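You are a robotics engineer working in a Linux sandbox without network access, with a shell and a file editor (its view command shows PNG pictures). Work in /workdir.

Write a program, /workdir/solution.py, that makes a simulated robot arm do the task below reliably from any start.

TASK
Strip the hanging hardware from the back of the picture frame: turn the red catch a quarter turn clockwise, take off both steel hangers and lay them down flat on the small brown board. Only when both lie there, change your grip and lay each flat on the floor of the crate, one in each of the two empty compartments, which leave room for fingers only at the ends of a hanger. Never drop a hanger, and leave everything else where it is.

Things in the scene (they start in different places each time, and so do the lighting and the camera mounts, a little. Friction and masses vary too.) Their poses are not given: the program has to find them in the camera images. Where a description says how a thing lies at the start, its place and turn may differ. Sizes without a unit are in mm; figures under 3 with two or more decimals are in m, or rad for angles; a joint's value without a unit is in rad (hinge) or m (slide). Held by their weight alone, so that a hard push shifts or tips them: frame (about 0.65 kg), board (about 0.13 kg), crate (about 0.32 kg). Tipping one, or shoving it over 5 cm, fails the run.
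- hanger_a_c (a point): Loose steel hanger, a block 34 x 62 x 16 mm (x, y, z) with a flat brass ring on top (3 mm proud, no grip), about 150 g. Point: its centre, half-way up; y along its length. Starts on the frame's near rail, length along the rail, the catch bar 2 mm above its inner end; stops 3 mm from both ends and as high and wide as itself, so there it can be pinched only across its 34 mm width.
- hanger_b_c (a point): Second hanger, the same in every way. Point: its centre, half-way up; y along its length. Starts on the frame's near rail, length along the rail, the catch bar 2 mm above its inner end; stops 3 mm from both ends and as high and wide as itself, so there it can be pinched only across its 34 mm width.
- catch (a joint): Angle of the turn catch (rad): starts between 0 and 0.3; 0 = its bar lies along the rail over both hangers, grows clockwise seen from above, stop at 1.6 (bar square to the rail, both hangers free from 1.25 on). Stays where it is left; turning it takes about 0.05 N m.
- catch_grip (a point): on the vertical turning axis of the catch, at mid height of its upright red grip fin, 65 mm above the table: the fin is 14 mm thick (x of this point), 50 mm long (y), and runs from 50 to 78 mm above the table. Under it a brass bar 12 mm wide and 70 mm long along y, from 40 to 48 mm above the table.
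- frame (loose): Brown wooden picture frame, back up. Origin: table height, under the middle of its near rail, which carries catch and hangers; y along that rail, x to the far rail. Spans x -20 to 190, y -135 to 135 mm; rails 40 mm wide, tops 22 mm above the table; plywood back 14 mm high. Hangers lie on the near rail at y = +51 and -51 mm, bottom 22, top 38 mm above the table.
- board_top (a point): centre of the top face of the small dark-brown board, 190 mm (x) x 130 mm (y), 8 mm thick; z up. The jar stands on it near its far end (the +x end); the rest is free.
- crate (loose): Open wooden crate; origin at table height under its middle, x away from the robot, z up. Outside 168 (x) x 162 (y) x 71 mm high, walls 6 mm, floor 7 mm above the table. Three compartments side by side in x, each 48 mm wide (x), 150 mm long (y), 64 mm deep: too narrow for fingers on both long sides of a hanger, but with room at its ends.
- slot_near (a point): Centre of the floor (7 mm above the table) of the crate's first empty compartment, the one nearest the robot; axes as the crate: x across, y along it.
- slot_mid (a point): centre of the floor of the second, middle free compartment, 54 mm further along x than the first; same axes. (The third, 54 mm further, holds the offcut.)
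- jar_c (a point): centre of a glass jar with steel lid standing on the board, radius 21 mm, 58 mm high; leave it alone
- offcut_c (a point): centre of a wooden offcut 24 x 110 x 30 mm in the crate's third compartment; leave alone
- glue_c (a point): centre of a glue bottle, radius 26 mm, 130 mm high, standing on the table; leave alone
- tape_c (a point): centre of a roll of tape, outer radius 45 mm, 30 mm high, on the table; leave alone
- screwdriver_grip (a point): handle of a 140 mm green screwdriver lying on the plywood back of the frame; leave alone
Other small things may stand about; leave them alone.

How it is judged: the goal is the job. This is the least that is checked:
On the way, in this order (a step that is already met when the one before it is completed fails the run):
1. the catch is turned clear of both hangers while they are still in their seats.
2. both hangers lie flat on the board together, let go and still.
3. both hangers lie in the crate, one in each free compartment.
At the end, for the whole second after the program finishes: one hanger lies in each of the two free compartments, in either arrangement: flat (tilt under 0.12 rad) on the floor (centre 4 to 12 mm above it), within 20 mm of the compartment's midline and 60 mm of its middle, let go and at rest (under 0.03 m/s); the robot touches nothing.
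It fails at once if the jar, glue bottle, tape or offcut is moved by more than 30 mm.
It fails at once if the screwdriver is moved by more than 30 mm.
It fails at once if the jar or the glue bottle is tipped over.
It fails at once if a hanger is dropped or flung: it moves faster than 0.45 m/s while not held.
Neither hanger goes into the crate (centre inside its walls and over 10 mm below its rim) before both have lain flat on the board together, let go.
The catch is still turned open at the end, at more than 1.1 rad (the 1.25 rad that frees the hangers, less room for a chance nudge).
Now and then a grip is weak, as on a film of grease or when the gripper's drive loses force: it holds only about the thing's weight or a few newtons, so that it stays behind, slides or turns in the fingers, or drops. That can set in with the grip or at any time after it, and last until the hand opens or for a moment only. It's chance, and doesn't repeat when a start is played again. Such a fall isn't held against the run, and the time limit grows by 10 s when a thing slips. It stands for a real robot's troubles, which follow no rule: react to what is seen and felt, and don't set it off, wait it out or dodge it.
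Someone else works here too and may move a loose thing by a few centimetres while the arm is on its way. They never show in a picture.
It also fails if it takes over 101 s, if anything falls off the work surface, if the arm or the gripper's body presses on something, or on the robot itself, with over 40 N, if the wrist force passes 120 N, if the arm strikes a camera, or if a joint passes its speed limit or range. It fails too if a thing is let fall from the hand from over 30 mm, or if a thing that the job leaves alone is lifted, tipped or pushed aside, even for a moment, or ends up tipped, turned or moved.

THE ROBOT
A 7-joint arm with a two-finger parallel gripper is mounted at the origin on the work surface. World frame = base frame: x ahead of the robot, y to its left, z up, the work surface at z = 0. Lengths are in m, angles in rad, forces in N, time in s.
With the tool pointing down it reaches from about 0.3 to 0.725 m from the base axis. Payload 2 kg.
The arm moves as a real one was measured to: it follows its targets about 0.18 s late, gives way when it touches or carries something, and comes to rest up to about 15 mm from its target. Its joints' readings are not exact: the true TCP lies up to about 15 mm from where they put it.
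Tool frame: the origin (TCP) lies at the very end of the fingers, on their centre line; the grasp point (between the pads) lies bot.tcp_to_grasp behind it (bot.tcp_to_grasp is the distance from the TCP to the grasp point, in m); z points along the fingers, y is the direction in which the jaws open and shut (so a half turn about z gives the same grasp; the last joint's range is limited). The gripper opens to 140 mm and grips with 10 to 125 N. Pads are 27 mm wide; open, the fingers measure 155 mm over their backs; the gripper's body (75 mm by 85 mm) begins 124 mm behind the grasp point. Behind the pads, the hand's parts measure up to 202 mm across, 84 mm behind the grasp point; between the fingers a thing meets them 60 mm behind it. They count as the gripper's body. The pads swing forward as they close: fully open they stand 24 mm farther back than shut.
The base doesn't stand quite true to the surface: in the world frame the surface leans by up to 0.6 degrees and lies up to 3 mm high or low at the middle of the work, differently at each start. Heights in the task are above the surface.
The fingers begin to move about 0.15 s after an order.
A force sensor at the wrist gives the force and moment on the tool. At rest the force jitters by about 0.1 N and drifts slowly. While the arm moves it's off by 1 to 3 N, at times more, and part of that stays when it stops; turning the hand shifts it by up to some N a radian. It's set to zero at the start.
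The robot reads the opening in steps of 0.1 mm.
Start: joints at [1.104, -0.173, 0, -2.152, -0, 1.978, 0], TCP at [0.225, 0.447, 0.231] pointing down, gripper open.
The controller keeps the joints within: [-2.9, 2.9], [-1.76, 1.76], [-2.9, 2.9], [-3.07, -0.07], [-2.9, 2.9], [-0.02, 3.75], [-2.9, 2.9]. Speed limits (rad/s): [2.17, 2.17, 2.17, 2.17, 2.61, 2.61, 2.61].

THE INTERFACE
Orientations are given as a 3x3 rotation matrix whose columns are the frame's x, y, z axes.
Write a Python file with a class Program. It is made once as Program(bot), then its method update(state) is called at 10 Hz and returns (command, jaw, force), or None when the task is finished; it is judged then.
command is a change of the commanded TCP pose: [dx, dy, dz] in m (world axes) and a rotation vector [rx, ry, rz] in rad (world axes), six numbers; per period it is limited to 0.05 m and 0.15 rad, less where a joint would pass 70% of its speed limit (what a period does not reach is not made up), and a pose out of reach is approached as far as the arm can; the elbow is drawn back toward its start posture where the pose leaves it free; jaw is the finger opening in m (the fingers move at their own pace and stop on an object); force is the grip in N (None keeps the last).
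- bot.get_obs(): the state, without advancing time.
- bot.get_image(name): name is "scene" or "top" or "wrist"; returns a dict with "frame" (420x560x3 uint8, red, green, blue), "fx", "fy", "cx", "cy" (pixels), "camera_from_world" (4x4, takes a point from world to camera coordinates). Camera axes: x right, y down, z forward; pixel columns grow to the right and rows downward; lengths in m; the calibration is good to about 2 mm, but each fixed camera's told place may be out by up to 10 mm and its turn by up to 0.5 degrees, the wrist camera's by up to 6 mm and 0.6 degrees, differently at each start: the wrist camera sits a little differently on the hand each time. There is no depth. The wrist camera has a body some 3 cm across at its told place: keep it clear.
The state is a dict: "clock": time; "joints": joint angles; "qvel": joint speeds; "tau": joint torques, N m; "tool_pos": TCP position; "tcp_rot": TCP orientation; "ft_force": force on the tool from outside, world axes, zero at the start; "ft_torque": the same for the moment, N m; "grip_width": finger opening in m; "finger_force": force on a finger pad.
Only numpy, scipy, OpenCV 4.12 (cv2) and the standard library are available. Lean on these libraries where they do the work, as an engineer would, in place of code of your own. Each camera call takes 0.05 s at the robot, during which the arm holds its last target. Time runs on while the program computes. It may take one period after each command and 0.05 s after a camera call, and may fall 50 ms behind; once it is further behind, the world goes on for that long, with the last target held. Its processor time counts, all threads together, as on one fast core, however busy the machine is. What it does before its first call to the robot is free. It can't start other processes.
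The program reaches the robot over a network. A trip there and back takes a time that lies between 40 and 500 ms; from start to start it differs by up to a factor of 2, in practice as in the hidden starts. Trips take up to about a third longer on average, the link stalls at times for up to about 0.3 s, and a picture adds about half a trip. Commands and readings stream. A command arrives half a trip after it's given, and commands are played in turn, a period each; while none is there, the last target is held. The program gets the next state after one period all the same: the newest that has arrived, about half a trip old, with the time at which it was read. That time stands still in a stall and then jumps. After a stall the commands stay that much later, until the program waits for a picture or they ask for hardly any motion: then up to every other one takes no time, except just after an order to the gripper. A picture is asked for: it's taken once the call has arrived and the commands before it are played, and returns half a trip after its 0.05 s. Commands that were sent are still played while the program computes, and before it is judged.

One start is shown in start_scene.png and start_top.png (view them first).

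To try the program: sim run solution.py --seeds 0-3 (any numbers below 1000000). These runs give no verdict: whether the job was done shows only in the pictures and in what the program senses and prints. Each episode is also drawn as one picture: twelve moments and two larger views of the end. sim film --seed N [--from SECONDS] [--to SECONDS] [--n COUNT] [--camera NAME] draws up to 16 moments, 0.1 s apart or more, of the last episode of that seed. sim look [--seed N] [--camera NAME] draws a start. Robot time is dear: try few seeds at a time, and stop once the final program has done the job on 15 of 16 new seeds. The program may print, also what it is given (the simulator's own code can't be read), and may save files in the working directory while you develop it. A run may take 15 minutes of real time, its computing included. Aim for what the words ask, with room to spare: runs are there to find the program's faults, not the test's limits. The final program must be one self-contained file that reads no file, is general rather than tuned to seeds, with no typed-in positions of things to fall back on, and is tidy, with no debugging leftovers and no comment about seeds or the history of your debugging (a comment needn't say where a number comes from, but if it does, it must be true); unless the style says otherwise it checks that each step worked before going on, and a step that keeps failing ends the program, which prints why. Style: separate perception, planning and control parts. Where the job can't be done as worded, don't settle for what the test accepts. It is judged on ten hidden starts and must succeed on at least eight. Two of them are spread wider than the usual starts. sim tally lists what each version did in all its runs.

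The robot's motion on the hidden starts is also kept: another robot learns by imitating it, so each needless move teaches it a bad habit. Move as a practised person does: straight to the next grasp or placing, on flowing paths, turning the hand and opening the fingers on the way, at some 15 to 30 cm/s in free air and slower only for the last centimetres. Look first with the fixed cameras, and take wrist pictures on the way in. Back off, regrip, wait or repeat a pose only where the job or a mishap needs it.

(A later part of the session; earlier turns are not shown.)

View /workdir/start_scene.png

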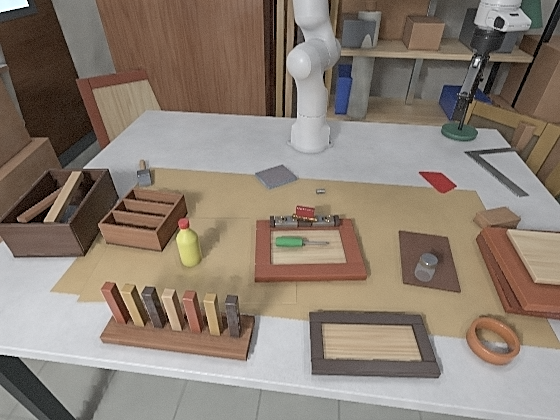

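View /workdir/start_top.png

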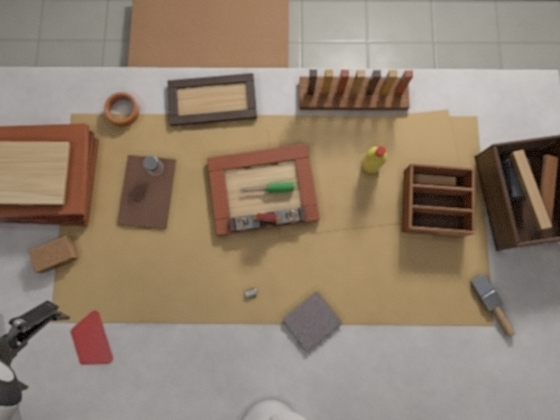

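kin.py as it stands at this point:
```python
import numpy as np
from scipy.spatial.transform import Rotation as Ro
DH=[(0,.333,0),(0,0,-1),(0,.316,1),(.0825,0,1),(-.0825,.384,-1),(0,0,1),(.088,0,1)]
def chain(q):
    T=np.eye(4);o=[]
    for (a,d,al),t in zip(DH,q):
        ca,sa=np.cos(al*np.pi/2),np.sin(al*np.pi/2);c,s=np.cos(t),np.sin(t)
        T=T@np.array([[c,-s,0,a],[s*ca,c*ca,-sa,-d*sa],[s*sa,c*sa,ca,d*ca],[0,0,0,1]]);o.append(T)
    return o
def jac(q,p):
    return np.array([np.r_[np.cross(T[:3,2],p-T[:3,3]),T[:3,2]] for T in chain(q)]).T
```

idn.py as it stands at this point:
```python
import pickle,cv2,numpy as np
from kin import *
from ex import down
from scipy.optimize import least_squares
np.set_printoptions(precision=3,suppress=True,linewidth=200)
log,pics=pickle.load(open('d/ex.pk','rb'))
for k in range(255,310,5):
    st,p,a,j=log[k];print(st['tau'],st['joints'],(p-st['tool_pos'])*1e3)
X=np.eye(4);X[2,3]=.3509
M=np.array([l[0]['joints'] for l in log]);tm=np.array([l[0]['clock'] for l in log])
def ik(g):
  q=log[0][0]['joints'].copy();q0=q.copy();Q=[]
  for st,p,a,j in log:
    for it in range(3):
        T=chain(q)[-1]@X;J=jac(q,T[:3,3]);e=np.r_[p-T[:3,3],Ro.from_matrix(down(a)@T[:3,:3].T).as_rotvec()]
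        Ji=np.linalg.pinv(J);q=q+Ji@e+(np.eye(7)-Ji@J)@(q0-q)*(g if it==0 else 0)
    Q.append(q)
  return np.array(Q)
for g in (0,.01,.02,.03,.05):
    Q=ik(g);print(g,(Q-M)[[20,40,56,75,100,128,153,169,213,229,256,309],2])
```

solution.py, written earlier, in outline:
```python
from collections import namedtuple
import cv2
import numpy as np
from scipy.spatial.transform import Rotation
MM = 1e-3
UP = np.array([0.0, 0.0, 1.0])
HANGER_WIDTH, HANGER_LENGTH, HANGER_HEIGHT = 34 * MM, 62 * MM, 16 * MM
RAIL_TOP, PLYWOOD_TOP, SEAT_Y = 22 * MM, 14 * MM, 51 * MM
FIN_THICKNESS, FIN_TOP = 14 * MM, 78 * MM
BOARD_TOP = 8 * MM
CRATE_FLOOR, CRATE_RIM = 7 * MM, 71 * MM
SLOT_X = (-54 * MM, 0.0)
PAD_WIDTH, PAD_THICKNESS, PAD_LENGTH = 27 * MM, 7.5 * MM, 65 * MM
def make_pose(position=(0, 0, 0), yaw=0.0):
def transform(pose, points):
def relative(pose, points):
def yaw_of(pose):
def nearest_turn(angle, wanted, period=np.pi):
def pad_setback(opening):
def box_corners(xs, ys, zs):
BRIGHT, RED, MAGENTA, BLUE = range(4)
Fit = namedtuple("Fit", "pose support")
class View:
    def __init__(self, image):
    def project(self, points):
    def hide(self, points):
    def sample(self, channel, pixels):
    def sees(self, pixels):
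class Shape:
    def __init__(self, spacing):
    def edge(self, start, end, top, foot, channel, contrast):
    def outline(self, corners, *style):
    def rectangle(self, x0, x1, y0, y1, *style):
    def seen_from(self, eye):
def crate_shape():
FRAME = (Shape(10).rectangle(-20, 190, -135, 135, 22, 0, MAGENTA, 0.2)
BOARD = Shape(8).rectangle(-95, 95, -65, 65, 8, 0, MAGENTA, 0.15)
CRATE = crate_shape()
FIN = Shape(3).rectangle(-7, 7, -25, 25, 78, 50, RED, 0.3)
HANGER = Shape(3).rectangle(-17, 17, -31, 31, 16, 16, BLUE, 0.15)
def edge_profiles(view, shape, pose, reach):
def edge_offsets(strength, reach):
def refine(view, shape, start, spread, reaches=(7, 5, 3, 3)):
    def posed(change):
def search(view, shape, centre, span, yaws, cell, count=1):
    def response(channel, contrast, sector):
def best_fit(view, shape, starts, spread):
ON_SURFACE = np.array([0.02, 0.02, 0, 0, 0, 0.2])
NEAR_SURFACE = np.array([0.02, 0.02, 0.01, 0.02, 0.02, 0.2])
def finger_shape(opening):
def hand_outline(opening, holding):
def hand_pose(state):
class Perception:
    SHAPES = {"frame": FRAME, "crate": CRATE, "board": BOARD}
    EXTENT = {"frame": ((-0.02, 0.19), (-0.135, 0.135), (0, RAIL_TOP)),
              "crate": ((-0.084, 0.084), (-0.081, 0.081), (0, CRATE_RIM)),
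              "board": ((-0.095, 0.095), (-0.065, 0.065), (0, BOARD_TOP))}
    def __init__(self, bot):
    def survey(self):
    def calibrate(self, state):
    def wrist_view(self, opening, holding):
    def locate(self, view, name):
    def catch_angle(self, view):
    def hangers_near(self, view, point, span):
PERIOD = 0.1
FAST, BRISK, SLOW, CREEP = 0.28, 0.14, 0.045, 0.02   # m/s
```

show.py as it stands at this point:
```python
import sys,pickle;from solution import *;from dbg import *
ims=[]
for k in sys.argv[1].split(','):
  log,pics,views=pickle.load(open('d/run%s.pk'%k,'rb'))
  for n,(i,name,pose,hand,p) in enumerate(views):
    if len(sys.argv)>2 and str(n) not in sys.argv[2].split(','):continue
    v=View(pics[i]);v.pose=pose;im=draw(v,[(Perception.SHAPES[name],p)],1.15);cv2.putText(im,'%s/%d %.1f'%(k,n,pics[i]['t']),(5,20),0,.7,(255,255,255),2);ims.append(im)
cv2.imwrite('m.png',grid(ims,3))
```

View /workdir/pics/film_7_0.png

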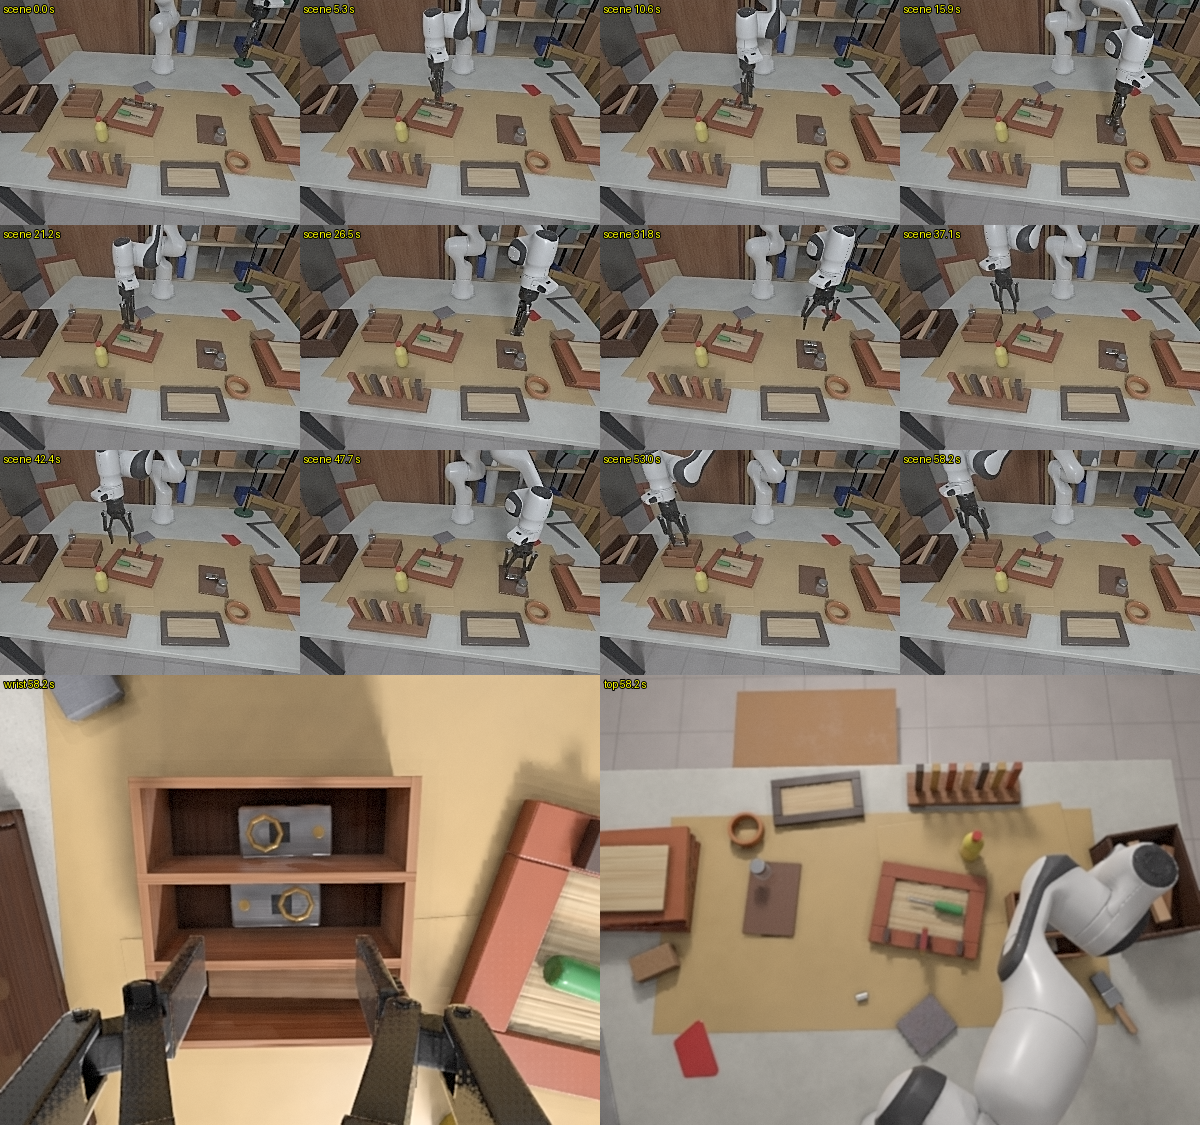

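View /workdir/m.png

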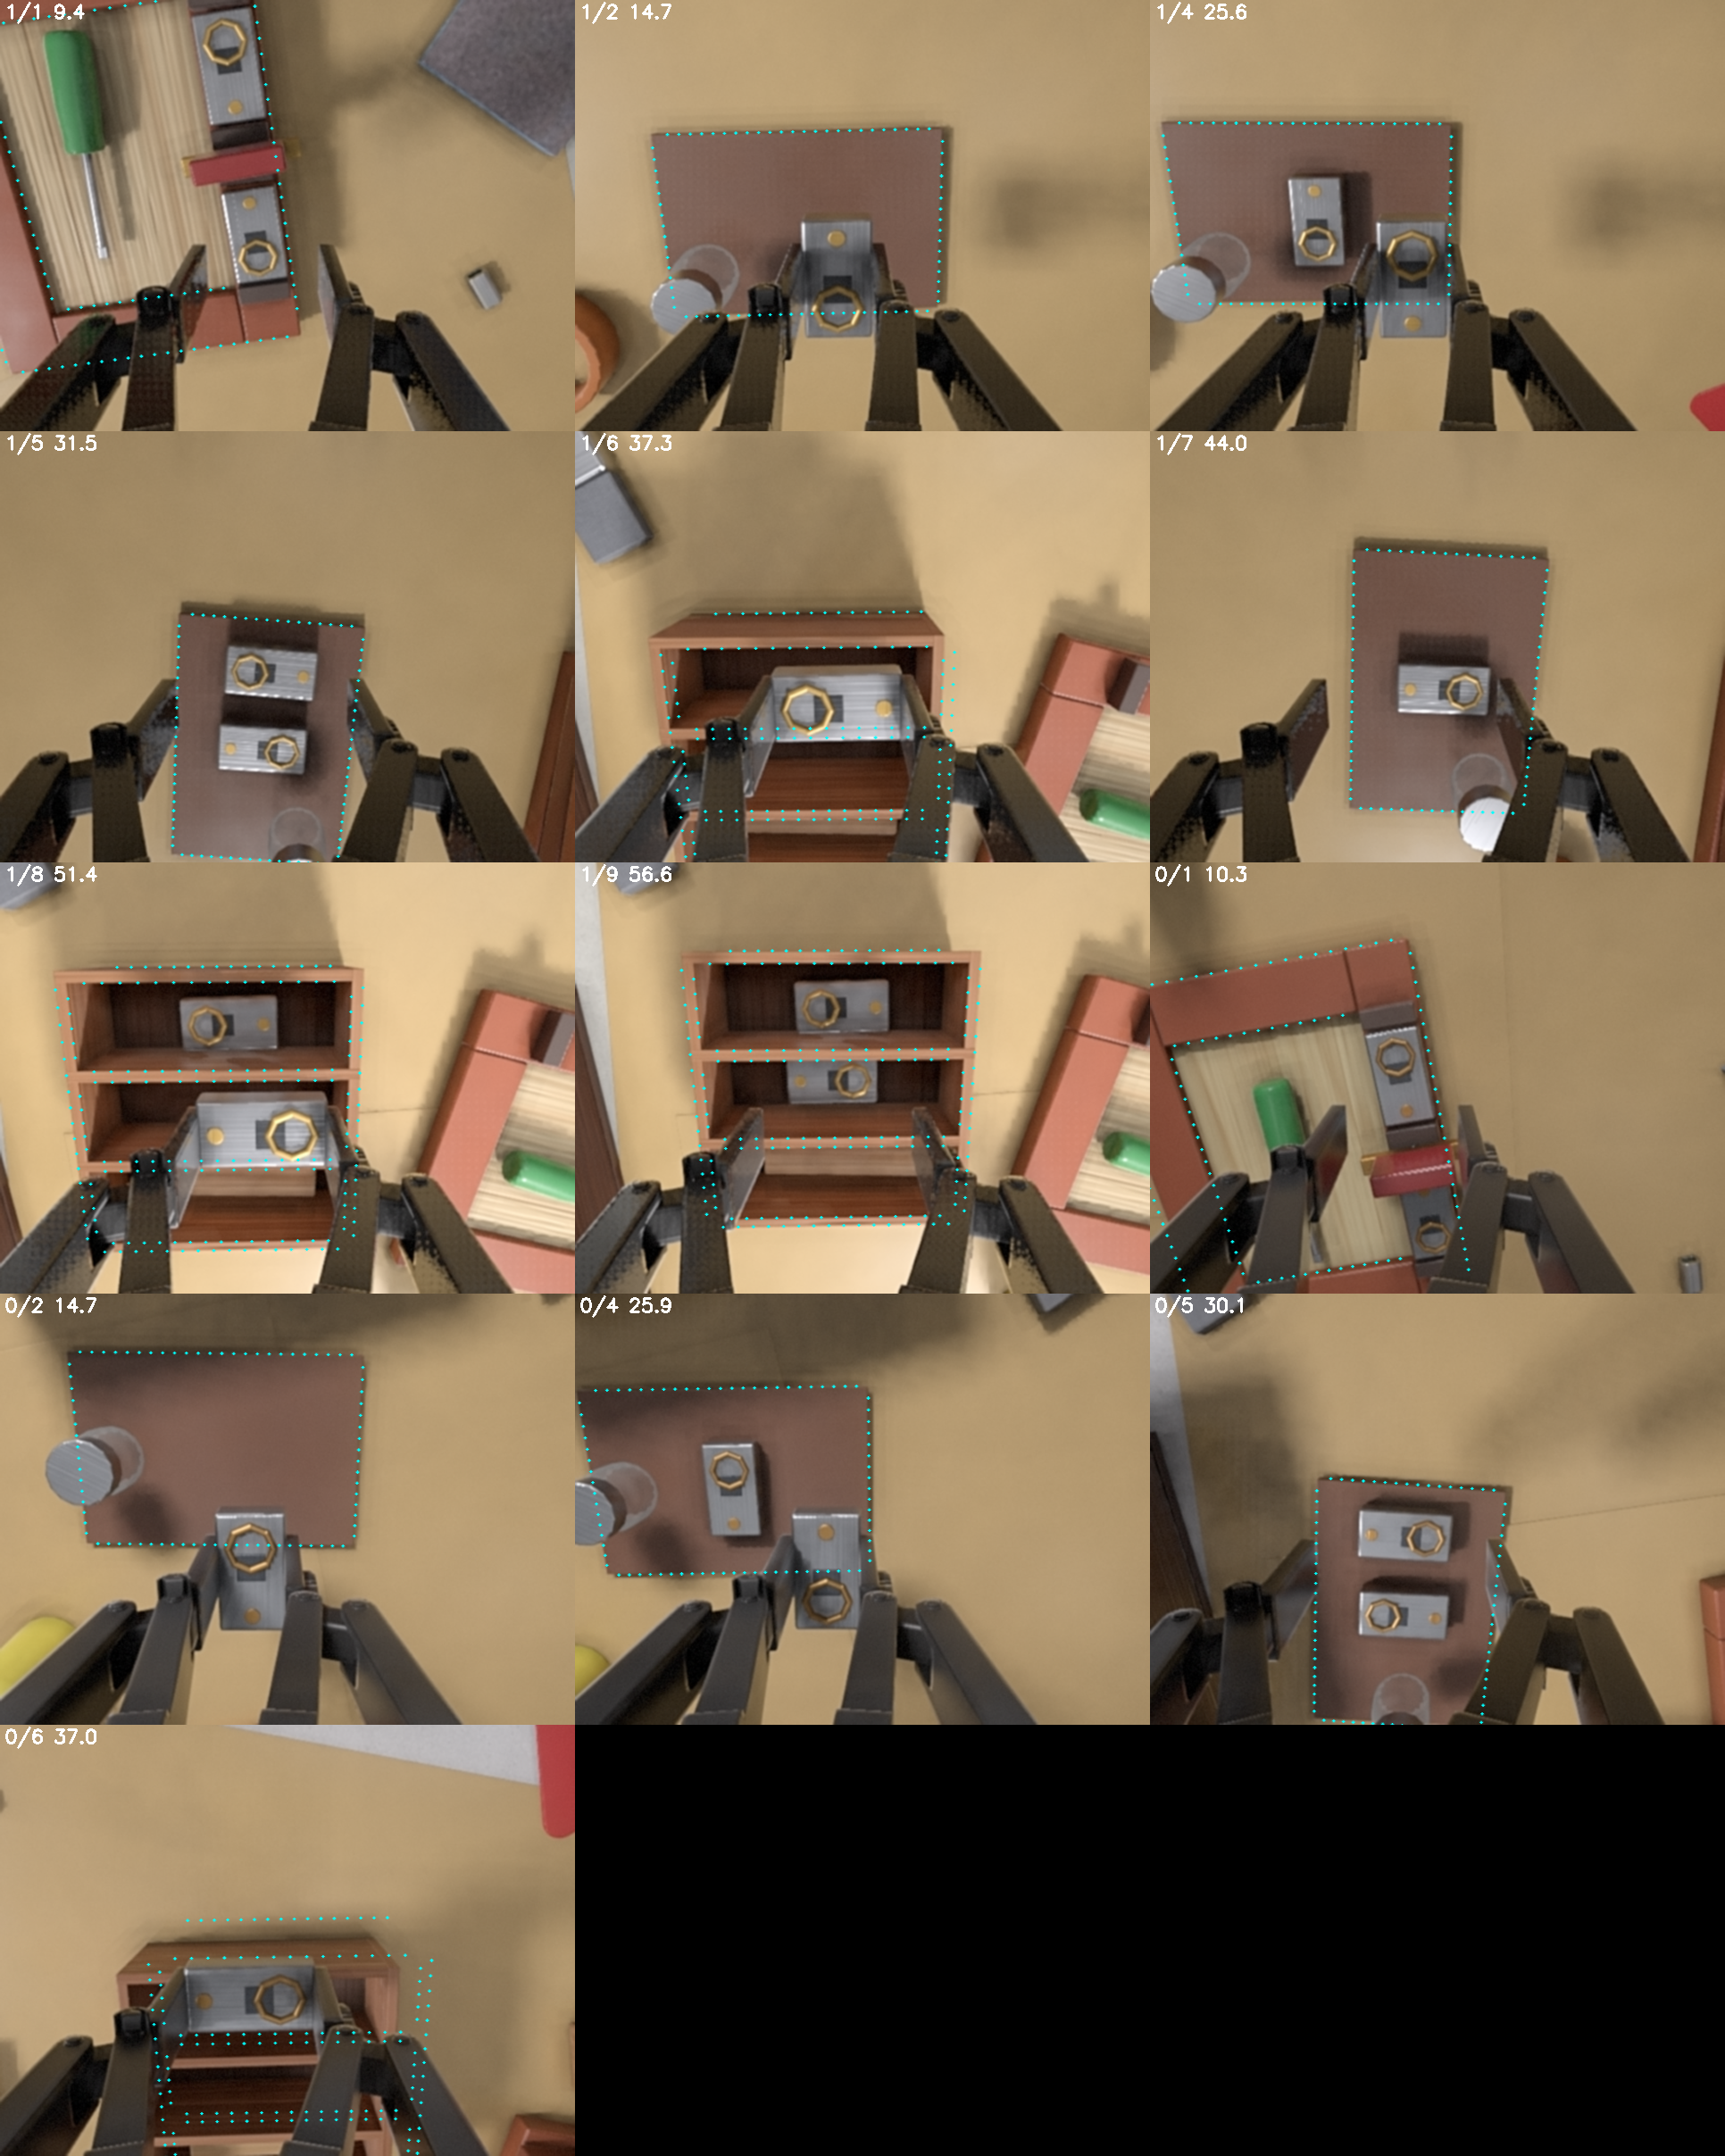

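```bash
cd /workdir; cat > lg.py <<'E'
import sys,pickle;from solution import *
np.set_printoptions(precision=1,suppress=True,linewidth=220,formatter={'float':lambda x:'%6.1f'%x})
log,pics,views=pickle.load(open('d/run%s.pk'%sys.argv[1],'rb'))
for st,t,tg,sp,sr,jaw,trim,tc in log:
    if float(sys.argv[2])<=st['clock']<=float(sys.argv[3]):
        e=Rotation.from_matrix(hand_pose(st)[:3,:3]@make_pose(yaw=tg[3])[:3,:3].T).as_rotvec()
        print('%.2f'%st['clock'],tg[:3]*1e3,'pos-tg',(st['tool_pos']-tg[:3])*1e3,np.degrees(e),'off',(sp-tg[:3])*1e3,'F',st['ft_force'],'%.0f %.1f %.0f'%(jaw*1e3,st['grip_width']*1e3,st['finger_force']),int(tc))
E
python3 lg.py 1 31 41.5
```

```bash
cd /workdir; cat > idn.py <<'E'
# regress motor torque on gravity + joint/cartesian stiffness + damping, null-space error free per sample
import pickle,sys,numpy as np
from kin import *
from scipy.optimize import least_squares
np.set_printoptions(precision=3,suppress=True,linewidth=200)
def gravreg(q):
    Ts=chain(q);Y=[]
    for i in range(1,7):
        for c in range(4):
            col=np.zeros(7)
            for j in range(i+1):
                r=Ts[i][:3,c] if c<3 else Ts[i][:3,3]-Ts[j][:3,3]
                col[j]=np.cross(Ts[j][:3,2],r)[2]*9.81
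            Y.append(col)
    return np.array(Y).T
for run in sys.argv[1:]:
  log=pickle.load(open('d/run%s.pk'%run,'rb'))[0]
  T=np.array([l[1] for l in log]);SP=np.array([l[3] for l in log]);SR=Ro.from_matrix([l[4]@np.diag([1,-1,-1]) for l in log])
  from scipy.spatial.transform import Slerp
  t2=[];idx=[]
  for k in range(len(T)):
      if k and T[k]-T[k-1]>.15:t2.append(T[k]-.1);idx.append(k-1)
      t2.append(T[k]);idx.append(k)
  t2=np.array(t2);SP=SP[idx];sl=Slerp(t2,SR[idx])
  for lag in(.15,.2,.25,.3):
    D=[]
    for l in log[10:]:
        st=l[0];q=st['joints'];J=jac(q,st['tool_pos']);v=J@st['qvel']
        if np.linalg.norm(v[:3])>.06 or abs(v[5])>.2 or np.linalg.norm(st['ft_force'])>3.5:continue
        t=st['clock']-lag;p=np.array([np.interp(t,t2,SP[:,i]) for i in range(3)])
        e=np.r_[p-st['tool_pos'],Ro.from_matrix(sl(t).as_matrix()@st['tcp_rot'].T).as_rotvec()]
        n=np.linalg.svd(J)[2][-1];Jf=jac(q,chain(q)[-1][:3,3]+.107*chain(q)[-1][:3,2])
        D.append((st['tau'],gravreg(q),np.linalg.pinv(J)@e,n,J,Jf,st['qvel']))
    tau,G,E,N,J,Jf,V=map(np.array,zip(*D))
    def res(x,out=False):
        kq,dq=x[:7],x[7:14];Kx=np.repeat(x[14:16],3);Kf=np.repeat(x[16:18],3)
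        m=kq*E-dq*V+np.einsum('nij,i,nik,nk->nj',J,Kx,J,E)+np.einsum('nij,i,nik,nk->nj',Jf,Kf,Jf,E)+G@x[18:]
        r=tau-m;u=kq*N;u/=np.linalg.norm(u,axis=1,keepdims=True);r=r-u*(u*r).sum(1,keepdims=True)
        return np.r_[r.ravel(),1e-3*x[18:]]
    f=least_squares(res,np.r_[[40,30,50,25,35,25,10],[4]*7,100,5,100,5,np.zeros(24)],loss='soft_l1',f_scale=.2,x_scale='jac',max_nfev=60)
    print(run,lag,len(D),'rms',np.median(abs(f.fun)),f.x[:18])
E
python3 idn.py 0 1
```

```text
31.07 [ 519.8  270.3  106.4] pos-tg [  -3.1   -2.3    6.6] [   0.1    0.1   36.8] off [  -1.2    6.2   -0.9] F [  -0.2   -0.0    0.4] 84 84.0 0 0
31.16 [ 519.8  270.4  106.4] pos-tg [  -3.6   -2.2    5.5] [   0.0    0.2   35.5] off [  -0.4    6.5   -1.3] F [   0.1    0.5   -0.2] 84 84.0 0 0
31.27 [ 519.8  270.4  106.4] pos-tg [  -4.2   -2.3    3.9] [  -0.1    0.3   31.4] off [   0.5    6.9   -1.3] F [   0.4    0.9   -0.9] 84 84.0 0 0
31.37 [ 519.8  270.4  106.4] pos-tg [  -4.7   -2.5    2.4] [  -0.1    0.5   26.3] off [   1.5    7.4   -1.1] F [  -0.2   -0.1   -0.0] 84 84.0 0 0
31.47 [ 520.1  270.4  103.2] pos-tg [  -5.4   -2.7    4.4] [  -0.2    0.6   19.6] off [   2.5    7.9   -0.8] F [  -0.6    0.3    0.7] 84 84.0 0 0
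31.82 [ 520.6  270.3   96.7] pos-tg [  -5.0   -2.5    9.4] [  -0.3    0.6    2.0] off [   2.8    8.3   -0.3] F [   1.1   -0.1    0.3] 84 84.0 0 0
32.04 [ 521.3  270.3   87.0] pos-tg [  -5.0   -1.8   19.4] [  -0.3    0.5   -0.8] off [   3.2    8.3   -2.1] F [   0.7   -0.0   -0.0] 84 84.0 0 0
32.14 [ 522.3  270.2   74.1] pos-tg [  -6.0   -1.8   32.3] [  -0.3    0.5   -1.0] off [   3.8    8.6   -2.7] F [   0.3   -0.4    0.3] 84 84.0 0 0
32.24 [ 523.1  270.1   64.4] pos-tg [  -6.2   -1.4   41.6] [  -0.3    0.4   -1.2] off [   4.2    8.8   -4.6] F [   0.4   -0.2    0.1] 84 84.0 0 0
32.34 [ 523.6  270.1   55.3] pos-tg [  -5.3   -0.7   48.6] [  -0.2    0.3   -1.4] off [   4.1    8.6   -6.3] F [   0.5   -0.7    0.2] 84 84.0 0 0
32.44 [ 523.9  270.1   46.6] pos-tg [  -3.6    0.2   51.9] [  -0.2    0.1   -1.4] off [   3.4    8.3   -5.5] F [  -0.1   -0.3    1.3] 84 84.0 0 0
32.54 [ 523.9  270.1   38.5] pos-tg [  -1.0    1.3   50.6] [  -0.2    0.0   -1.4] off [   3.3    7.7   -6.6] F [   0.3   -0.3    1.2] 84 84.0 0 0
32.64 [ 523.9  270.1   29.5] pos-tg [   1.4    2.1   47.0] [  -0.3   -0.0   -1.4] off [   2.3    7.0   -7.2] F [   0.6   -0.7    0.7] 84 84.0 0 0
32.73 [ 523.9  270.1   22.1] pos-tg [   3.0    2.6   42.1] [  -0.4   -0.0   -1.3] off [   1.3    6.4   -5.9] F [   0.9   -0.1   -0.0] 84 84.0 0 0
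32.83 [ 523.9  270.1   16.4] pos-tg [   4.2    2.8   35.7] [  -0.5    0.1   -1.3] off [   0.1    5.8   -5.6] F [   0.6   -0.6   -0.2] 84 84.0 0 0
32.94 [ 523.9  270.1   13.4] pos-tg [   4.9    2.8   28.1] [  -0.6    0.1   -1.3] off [  -0.9    5.3   -5.6] F [   0.4   -0.5   -0.4] 84 84.0 0 0
33.02 [ 523.9  270.1   11.4] pos-tg [   5.1    2.8   22.9] [  -0.6    0.1   -1.3] off [  -1.8    4.9   -5.6] F [   0.6   -0.1   -0.0] 84 84.0 0 0
33.14 [ 523.9  270.1   10.4] pos-tg [   4.5    2.2   14.5] [  -0.6    0.1   -1.3] off [  -2.3    4.8   -5.6] F [   1.3    0.2   -0.7] 84 84.0 0 0
33.24 [ 523.9  270.1   10.4] pos-tg [   3.7    1.6    7.8] [  -0.5    0.1   -1.1] off [  -2.6    4.8   -5.6] F [   1.3   -0.0   -0.6] 84 84.0 0 0
33.34 [ 523.9  270.1   10.4] pos-tg [   2.9    1.0    2.6] [  -0.4    0.0   -0.9] off [  -2.7    4.9   -5.6] F [   1.0   -0.5    0.1] 84 84.0 0 0
33.44 [ 523.9  270.1   10.4] pos-tg [   2.0    0.5   -0.6] [  -0.3    0.0   -0.7] off [  -1.5    5.3   -5.6] F [   0.6   -0.3    0.0] 50 84.0 0 1
33.52 [ 523.9  270.1   10.4] pos-tg [   1.9    0.4   -1.5] [  -0.2   -0.0   -0.6] off [  -1.5    5.3   -5.6] F [  -0.9   -1.0    3.4] 50 84.0 1 1
33.64 [ 523.9  270.1   10.4] pos-tg [   1.9    0.4   -1.5] [  -0.1    0.0   -0.5] off [  -1.5    5.3   -5.6] F [  -0.8   -0.8    4.5] 50 84.0 2 1
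33.74 [ 523.9  270.1   10.4] pos-tg [   1.9    0.5   -1.5] [  -0.1    0.0   -0.5] off [  -1.5    5.3   -5.6] F [  -1.4   -1.3    4.8] 50 84.0 3 1
33.83 [ 523.9  270.1   10.4] pos-tg [   2.0    0.5   -1.3] [  -0.0    0.0   -0.5] off [  -1.5    5.3   -5.6] F [  -3.7   -8.8   21.0] 50 82.0 12 1
33.93 [ 523.9  270.1   12.2] pos-tg [   4.5    0.2    1.1] [   0.2   -0.3   -0.6] off [  -4.1    5.1   -7.3] F [   1.8   -1.1    1.4] 50 60.0 43 0
34.03 [ 523.9  270.1   16.0] pos-tg [   4.3    0.3   -3.0] [   0.2   -0.3   -0.6] off [  -4.7    5.1   -7.6] F [   0.4   -1.1    2.7] 50 60.0 44 0
34.14 [ 523.9  270.1   23.4] pos-tg [   4.3    0.3  -10.4] [   0.2   -0.3   -0.6] off [  -5.3    5.0   -8.0] F [   0.7   -1.7    4.1] 50 60.0 45 0
34.23 [ 523.9  270.1   34.4] pos-tg [   4.3    0.3  -21.4] [   0.2   -0.3   -0.6] off [  -6.0    4.9   -7.6] F [   0.7   -1.4    3.8] 50 60.0 45 0
34.33 [ 523.9  270.1   47.2] pos-tg [   4.2    0.4  -34.2] [   0.2   -0.3   -0.6] off [  -6.7    4.9   -7.1] F [   0.5   -2.0    4.4] 50 60.0 45 0
34.44 [ 523.9  270.1   61.7] pos-tg [   4.2    0.4  -48.6] [   0.2   -0.3   -0.5] off [  -7.4    4.8   -7.1] F [   0.2   -2.5    4.2] 50 60.0 45 0
34.52 [ 523.9  270.1   76.2] pos-tg [   4.2    0.7  -63.0] [   0.2   -0.3   -0.4] off [  -8.0    4.6   -5.4] F [   0.7   -1.4    1.2] 50 60.0 44 0
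34.64 [ 523.0  263.1   87.5] pos-tg [   4.0    9.3  -73.4] [   0.3   -0.2   -0.3] off [  -8.1    3.6   -2.2] F [   0.6   -0.3   -2.1] 50 60.0 43 0
34.74 [ 521.3  249.1   95.6] pos-tg [   3.7   24.7  -76.5] [   0.3   -0.1   -0.3] off [  -7.5    2.4   -0.9] F [   0.6   -0.0   -1.9] 50 60.0 43 0
34.84 [ 518.7  228.1  100.5] pos-tg [   4.4   46.3  -70.7] [   0.3    0.1   -0.3] off [  -6.6    1.5    0.4] F [   0.2    0.5   -2.2] 50 60.0 43 0
34.94 [ 515.3  200.0  102.2] pos-tg [   6.0   74.0  -57.3] [   0.4    0.1   -0.5] off [  -5.9    0.9    1.7] F [   0.3   -0.1   -2.3] 50 60.0 43 0
35.04 [ 511.9  172.0  103.8] pos-tg [   7.9  100.2  -41.8] [   0.5    0.1   -0.7] off [  -5.6    0.5    3.0] F [   0.6    0.6   -1.9] 50 60.0 43 0
35.13 [ 508.5  144.0  105.5] pos-tg [  11.3  123.2  -28.3] [   0.5    0.1   -0.9] off [  -6.3   -1.2    4.2] F [   0.8   -0.5   -0.4] 50 60.0 43 0
35.23 [ 505.0  116.0  107.2] pos-tg [  16.7  139.4  -16.8] [   0.6    0.0   -1.1] off [  -6.7   -3.4    4.3] F [   0.8    1.3    0.2] 50 60.0 43 0
35.34 [ 501.6   88.0  108.8] pos-tg [  21.9  144.3  -10.5] [   0.5    0.0   -1.3] off [  -9.5   -4.7    3.4] F [   1.2    1.3    1.2] 50 60.0 43 0
35.44 [ 498.2   60.0  110.5] pos-tg [  25.2  143.5   -9.4] [   0.4    0.2   -1.5] off [ -11.8   -6.0    3.2] F [   0.0   -0.7   -1.2] 50 60.0 43 0
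35.53 [ 494.8   32.0  112.2] pos-tg [  26.3  142.6   -9.8] [   0.2    0.5   -1.8] off [ -13.0   -6.0    3.6] F [   0.9   -0.8   -0.7] 50 60.0 43 0
35.64 [ 491.3    4.0  113.8] pos-tg [  25.3  136.6   -9.8] [   0.2    0.8   -2.0] off [ -14.3   -4.9    3.9] F [   1.3   -0.5   -1.7] 50 60.0 43 0
35.74 [ 487.9  -24.0  115.5] pos-tg [  23.2  134.0   -9.7] [   0.3    1.0   -2.0] off [ -14.9   -4.1    4.1] F [   0.4    0.1   -2.2] 50 60.0 43 0
35.83 [ 484.5  -52.1  116.3] pos-tg [  20.5  134.4   -9.0] [   0.2    1.1   -2.0] off [ -14.3   -4.1    4.4] F [   0.8    1.4   -1.8] 50 60.0 43 0
35.93 [ 481.1  -80.1  116.3] pos-tg [  16.9  132.9   -7.2] [   0.2    1.2   -1.8] off [ -12.9   -4.1    4.6] F [  -0.1    0.0   -0.8] 50 60.0 43 0
36.04 [ 477.6 -108.1  115.5] pos-tg [  13.3  130.1   -4.0] [   0.2    1.1   -1.6] off [ -12.8   -4.1    4.5] F [   0.6    0.4   -0.8] 50 60.0 43 0
36.14 [ 474.2 -136.1  113.8] pos-tg [  10.7  130.6   -0.0] [   0.3    1.0   -1.4] off [ -12.7   -4.1    4.3] F [  -1.1    0.0   -1.4] 50 60.0 43 0
36.24 [ 470.8 -164.1  112.2] pos-tg [   9.0  131.6    3.8] [   0.3    0.8   -1.2] off [ -11.7   -4.1    4.2] F [  -0.9   -0.5   -2.0] 50 60.0 43 0
36.34 [ 467.4 -192.1  110.5] pos-tg [   8.5  132.3    6.9] [   0.4    0.5   -1.1] off [ -11.1   -4.1    3.6] F [   0.0   -1.1   -1.0] 50 60.0 43 0
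36.44 [ 463.9 -220.1  108.8] pos-tg [   8.4  132.6    9.0] [   0.4    0.2   -1.0] off [ -10.7   -4.1    3.1] F [  -0.1   -0.4   -1.5] 50 60.0 43 0
36.53 [ 460.5 -248.1  107.2] pos-tg [   8.1  135.5   10.6] [   0.5   -0.1   -1.0] off [  -9.9   -4.1    2.4] F [   2.5   -1.0   -1.6] 50 60.0 43 0
36.64 [ 457.1 -276.1  105.5] pos-tg [   5.8  134.3   12.3] [   0.5   -0.5   -1.0] off [  -8.3   -4.1    0.9] F [   1.0   -0.9   -2.0] 50 60.0 43 0
36.74 [ 453.7 -304.2  103.8] pos-tg [   2.7  135.8   12.7] [   0.4   -0.8   -0.9] off [  -5.9   -4.8    0.0] F [   0.1    0.3   -1.3] 50 60.0 43 0
36.84 [ 450.2 -332.2  102.2] pos-tg [  -0.8  137.3   12.0] [   0.2   -0.9   -0.8] off [  -4.6   -5.9   -0.3] F [  -0.3   -0.9   -1.0] 50 60.0 43 0
36.94 [ 446.8 -360.2  100.5] pos-tg [  -3.2  137.6   11.5] [  -0.2   -0.8   -0.6] off [  -3.3   -6.5   -0.7] F [   0.7    0.0   -1.3] 50 60.0 43 0
37.04 [ 444.3 -381.2   99.2] pos-tg [  -4.7  131.0   10.9] [  -0.5   -0.6   -0.4] off [  -2.0   -7.2   -1.1] F [   0.6   -1.7   -1.4] 50 60.0 43 0
37.14 [ 442.5 -395.2   98.4] pos-tg [  -4.6  117.6    9.7] [  -0.7   -0.6   -0.3] off [  -0.7   -8.1   -1.5] F [  -0.4   -0.1   -1.1] 50 60.0 43 0
37.24 [ 441.7 -402.2   98.0] pos-tg [  -3.9   96.2    7.9] [  -1.0   -0.7   -0.2] off [   0.5   -8.6   -1.6] F [  -0.5   -0.3   -1.0] 50 60.0 43 0
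37.34 [ 441.5 -403.2   96.3] pos-tg [  -4.4   68.3    7.1] [  -1.1   -0.7   -0.1] off [   1.7   -8.7   -1.6] F [   1.1    0.4   -0.1] 50 60.0 43 0
37.76 [ 441.3 -404.2   94.6] pos-tg [  -9.9   -6.5   -0.1] [  -0.8    0.5    0.1] off [   3.1   -3.3    0.1] F [   0.2   -1.6   -1.4] 50 60.0 43 0
37.86 [ 441.1 -405.2   92.9] pos-tg [  -7.6   -6.6    0.6] [  -0.7    0.6    0.2] off [   4.3   -1.9    1.0] F [  -0.0   -0.7   -1.3] 50 60.0 43 0
37.95 [ 440.8 -406.1   91.1] pos-tg [  -5.1   -4.3    1.9] [  -0.6    0.7    0.3] off [   4.4   -1.0    1.6] F [   1.0   -0.3   -0.8] 50 60.0 43 0
38.05 [ 440.8 -406.1   91.1] pos-tg [  -2.9   -2.3    1.4] [  -0.4    0.6    0.5] off [   3.9   -1.3    1.7] F [   0.3   -0.4   -1.2] 50 60.0 43 0
38.16 [ 440.8 -406.1   87.7] pos-tg [  -1.3   -0.2    3.9] [  -0.2    0.5    0.7] off [   3.5   -2.4    1.6] F [   0.2   -0.1   -1.5] 50 60.0 43 0
38.26 [ 440.8 -406.1   80.9] pos-tg [  -0.8    0.9   10.0] [   0.0    0.4    0.7] off [   3.3   -2.9    1.3] F [   0.6   -0.1   -1.4] 50 60.0 43 0
38.36 [ 440.8 -406.1   70.7] pos-tg [  -0.9    1.1   19.5] [   0.2    0.3    0.6] off [   3.5   -3.1    1.6] F [   0.6   -0.5   -1.1] 50 60.0 43 0
38.46 [ 440.8 -406.1   57.1] pos-tg [  -1.4    1.0   32.5] [   0.3    0.3    0.5] off [   3.9   -3.5    1.2] F [   0.7   -0.4   -1.0] 50 60.0 43 0
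38.56 [ 440.8 -406.1   43.5] pos-tg [  -1.8    0.7   44.6] [   0.5    0.2    0.4] off [   4.4   -3.5    1.2] F [   0.2   -0.2   -0.6] 50 60.0 43 0
38.66 [ 440.8 -406.1   32.3] pos-tg [  -1.2   -0.5   51.5] [   0.5    0.2    0.3] off [   4.3   -3.0    1.2] F [   0.0   -0.2   -0.5] 50 60.0 43 0
38.76 [ 440.8 -406.1   23.5] pos-tg [   0.1   -2.1   51.6] [   0.3    0.1    0.4] off [   3.8   -2.0    1.2] F [   1.2   -0.5   -0.1] 50 60.0 43 0
38.86 [ 440.8 -406.1   17.1] pos-tg [   0.9   -3.2   45.0] [   0.1    0.2    0.4] off [   3.3   -1.1    1.2] F [   0.1   -0.1   -0.2] 50 60.0 43 0
38.96 [ 440.8 -406.1   14.1] pos-tg [   0.9   -3.4   33.2] [   0.0    0.4    0.6] off [   3.1   -0.4    1.2] F [   1.2    0.2   -1.3] 50 60.0 43 0
39.05 [ 440.8 -406.1   12.1] pos-tg [   0.6   -3.0   22.7] [  -0.0    0.6    0.6] off [   3.2   -0.1    1.2] F [   0.7   -0.1   -1.7] 50 60.0 43 0
39.14 [ 440.8 -406.1   11.1] pos-tg [   0.1   -2.4   13.8] [  -0.0    0.7    0.7] off [   3.4    0.0    1.2] F [   0.3    0.0   -2.2] 50 60.0 43 0
39.26 [ 440.8 -406.1   11.1] pos-tg [  -0.3   -1.9    5.8] [  -0.0    0.6    0.7] off [   3.6    0.1    1.2] F [   0.3   -0.2   -2.4] 50 60.0 43 0
39.36 [ 440.8 -406.1   11.1] pos-tg [  -0.3   -1.7    2.7] [   0.0    0.5    0.6] off [   3.6    0.3    1.2] F [   0.2    0.1   -1.5] 50 60.0 43 0
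39.46 [ 440.8 -406.1   11.1] pos-tg [   0.0   -1.8    1.6] [   0.1    0.3    0.5] off [   3.5    0.7    1.2] F [   0.3    0.1   -1.0] 50 60.0 43 0
39.56 [ 440.8 -406.1   10.6] pos-tg [   0.6   -2.0    1.7] [   0.1    0.1    0.5] off [   3.2    1.0    1.0] F [   0.5   -0.3   -1.4] 50 60.0 43 0
39.66 [ 440.8 -406.1    9.6] pos-tg [   1.3   -1.9    2.5] [   0.2   -0.1    0.4] off [   2.7    1.3    0.6] F [   0.5   -0.1   -1.2] 50 60.0 43 0
39.76 [ 440.8 -406.1    8.1] pos-tg [   1.8   -1.5    3.7] [   0.2   -0.2    0.4] off [   2.2    1.4    0.6] F [   0.3   -0.5   -1.0] 50 60.0 43 0
39.86 [ 440.8 -406.1    6.1] pos-tg [   2.4   -0.8    5.3] [   0.3   -0.3    0.4] off [   1.6    1.3    0.7] F [   0.5   -0.1   -1.1] 50 60.0 43 0
39.96 [ 440.8 -406.1    4.1] pos-tg [   2.7    0.0    6.7] [   0.4   -0.4    0.4] off [   1.0    0.9    0.8] F [   0.2    0.0   -1.2] 50 60.0 43 0
40.06 [ 440.8 -406.1    2.1] pos-tg [   2.7    0.9    7.8] [   0.5   -0.5    0.4] off [   0.6    0.4    0.8] F [   0.4    0.0   -1.5] 50 60.0 43 0
40.16 [ 440.8 -406.1    9.3] pos-tg [   3.0    1.1    0.0] [   0.5   -0.6    0.4] off [   1.7    0.8    0.8] F [  -0.2    0.2    2.0] 74 60.0 43 1
40.24 [ 440.8 -406.1    9.3] pos-tg [   3.4    0.8    0.0] [   0.5   -0.7    0.4] off [   1.7    0.8    0.8] F [  -0.2    0.1    2.3] 74 60.0 43 1
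40.36 [ 440.8 -406.1    9.3] pos-tg [   3.5    0.8   -0.1] [   0.6   -0.8    0.3] off [   1.7    0.8    0.8] F [  -0.8    0.7    5.2] 74 60.0 43 1
40.46 [ 440.8 -406.1   12.6] pos-tg [   3.6    0.7   -3.2] [   0.6   -0.8    0.3] off [  -0.4    0.4    0.0] F [   0.5   -0.3   -0.2] 74 65.9 0 0
40.55 [ 440.8 -406.1   19.0] pos-tg [   4.1    1.2   -9.8] [   0.7   -0.9    0.3] off [  -1.2   -0.0    0.6] F [   0.5   -0.1   -0.0] 74 74.0 0 0
40.66 [ 440.8 -406.1   28.7] pos-tg [   4.5    1.9  -19.6] [   0.8   -1.0    0.3] off [  -2.1   -0.6    0.8] F [   0.9   -0.4    0.3] 74 74.0 0 0
40.76 [ 440.8 -406.1   41.6] pos-tg [   4.1    1.5  -32.6] [   0.7   -0.9    0.3] off [  -2.6   -0.7    0.8] F [   0.4   -0.1   -0.0] 74 74.0 0 0
40.85 [ 440.8 -406.1   54.5] pos-tg [   3.7    0.3  -44.3] [   0.4   -0.7    0.3] off [  -3.0   -0.3    0.7] F [   0.1   -0.1   -0.5] 74 74.0 0 0
40.96 [ 440.8 -406.1   67.4] pos-tg [   4.6   -1.7  -52.2] [  -0.1   -0.7    0.3] off [  -4.1    0.8    0.7] F [   0.8   -0.9   -0.7] 74 74.0 0 0
41.06 [ 440.8 -406.1   80.3] pos-tg [   4.7   -2.2  -56.4] [  -0.3   -0.7    0.3] off [  -4.9    1.4    0.7] F [   0.2   -0.8   -1.0] 74 74.0 0 0
41.16 [ 442.1 -399.7   90.4] pos-tg [   2.8   -8.0  -54.3] [  -0.4   -0.7    0.3] off [  -5.3    1.4    0.7] F [   0.7   -0.8   -0.3] 84 74.0 0 0
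41.25 [ 444.7 -386.7   97.6] pos-tg [  -0.9  -19.6  -48.8] [  -0.3   -0.8    0.3] off [  -5.3    0.8    0.7] F [   0.6   -0.7   -0.6] 84 74.0 0 0
41.36 [ 448.6 -367.3  102.0] pos-tg [  -6.4  -37.1  -37.8] [  -0.1   -0.7    0.4] off [  -4.9   -0.2    0.7] F [   0.0   -0.5   -0.2] 84 74.0 0 0
41.46 [ 453.7 -341.4  103.6] pos-tg [ -12.5  -60.3  -26.2] [   0.0   -0.7    0.6] off [  -4.4    0.5    0.7] F [   0.8   -1.4   -0.8] 84 79.9 0 0
```

```text
0 0.15 148 rms 0.1167397243678517 [  47.732   26.32    41.27    40.552   32.014    9.997   10.606    6.643    7.739    5.537    8.668    9.048    0.366    1.883   13.455  999.65    80.819 -994.144]
0 0.2 148 rms 0.09329766648709689 [ 49.954  29.3    52.431  38.333  34.784  14.964  10.842  11.546  10.918  12.195   9.062   8.982   1.431   2.064  21.566  76.22  126.363 -69.465]
0 0.25 148 rms 0.08044901652452315 [   51.589    30.886    66.495    34.932    36.256    20.451    10.35     14.641    12.652    19.049     8.945     7.486     1.964     2.009    29.959 -1345.574   195.973  1353.807]
0 0.3 148 rms 0.0670209881582968 [   50.57     33.941    82.483    28.594    37.043    25.192     9.438    15.757    13.873    26.133     7.034     5.46      1.583     1.449    37.334  4925.54    289.526 -4915.613]
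1 0.15 233 rms 0.10811795623901536 [  94.313   26.093   56.388   40.393   32.31     8.253    8.474   25.472    8.506   16.363    9.697    4.923    0.448    2.357   12.817 -939.418   72.162  948.981]
1 0.2 233 rms 0.09519187079739355 [   97.019    29.471    64.181    39.503    33.525    11.478     8.265    28.411     9.823    20.038    10.561     4.834     1.01      2.183    14.882  1625.926   113.715 -1615.204]
1 0.25 233 rms 0.08719608662537486 [  93.291   33.383   68.045   37.422   34.095   15.396    7.885   27.832   10.654   21.415   10.1      3.968    1.301    1.735   16.011 -156.393  173.689  168.151]
1 0.3 233 rms 0.07951085988318751 [  78.495   34.838   62.111   32.055   34.392   18.838    7.478   22.754   10.087   18.597    8.036    2.981    1.118    1.152   11.401 -120.345  252.462  132.745]
```

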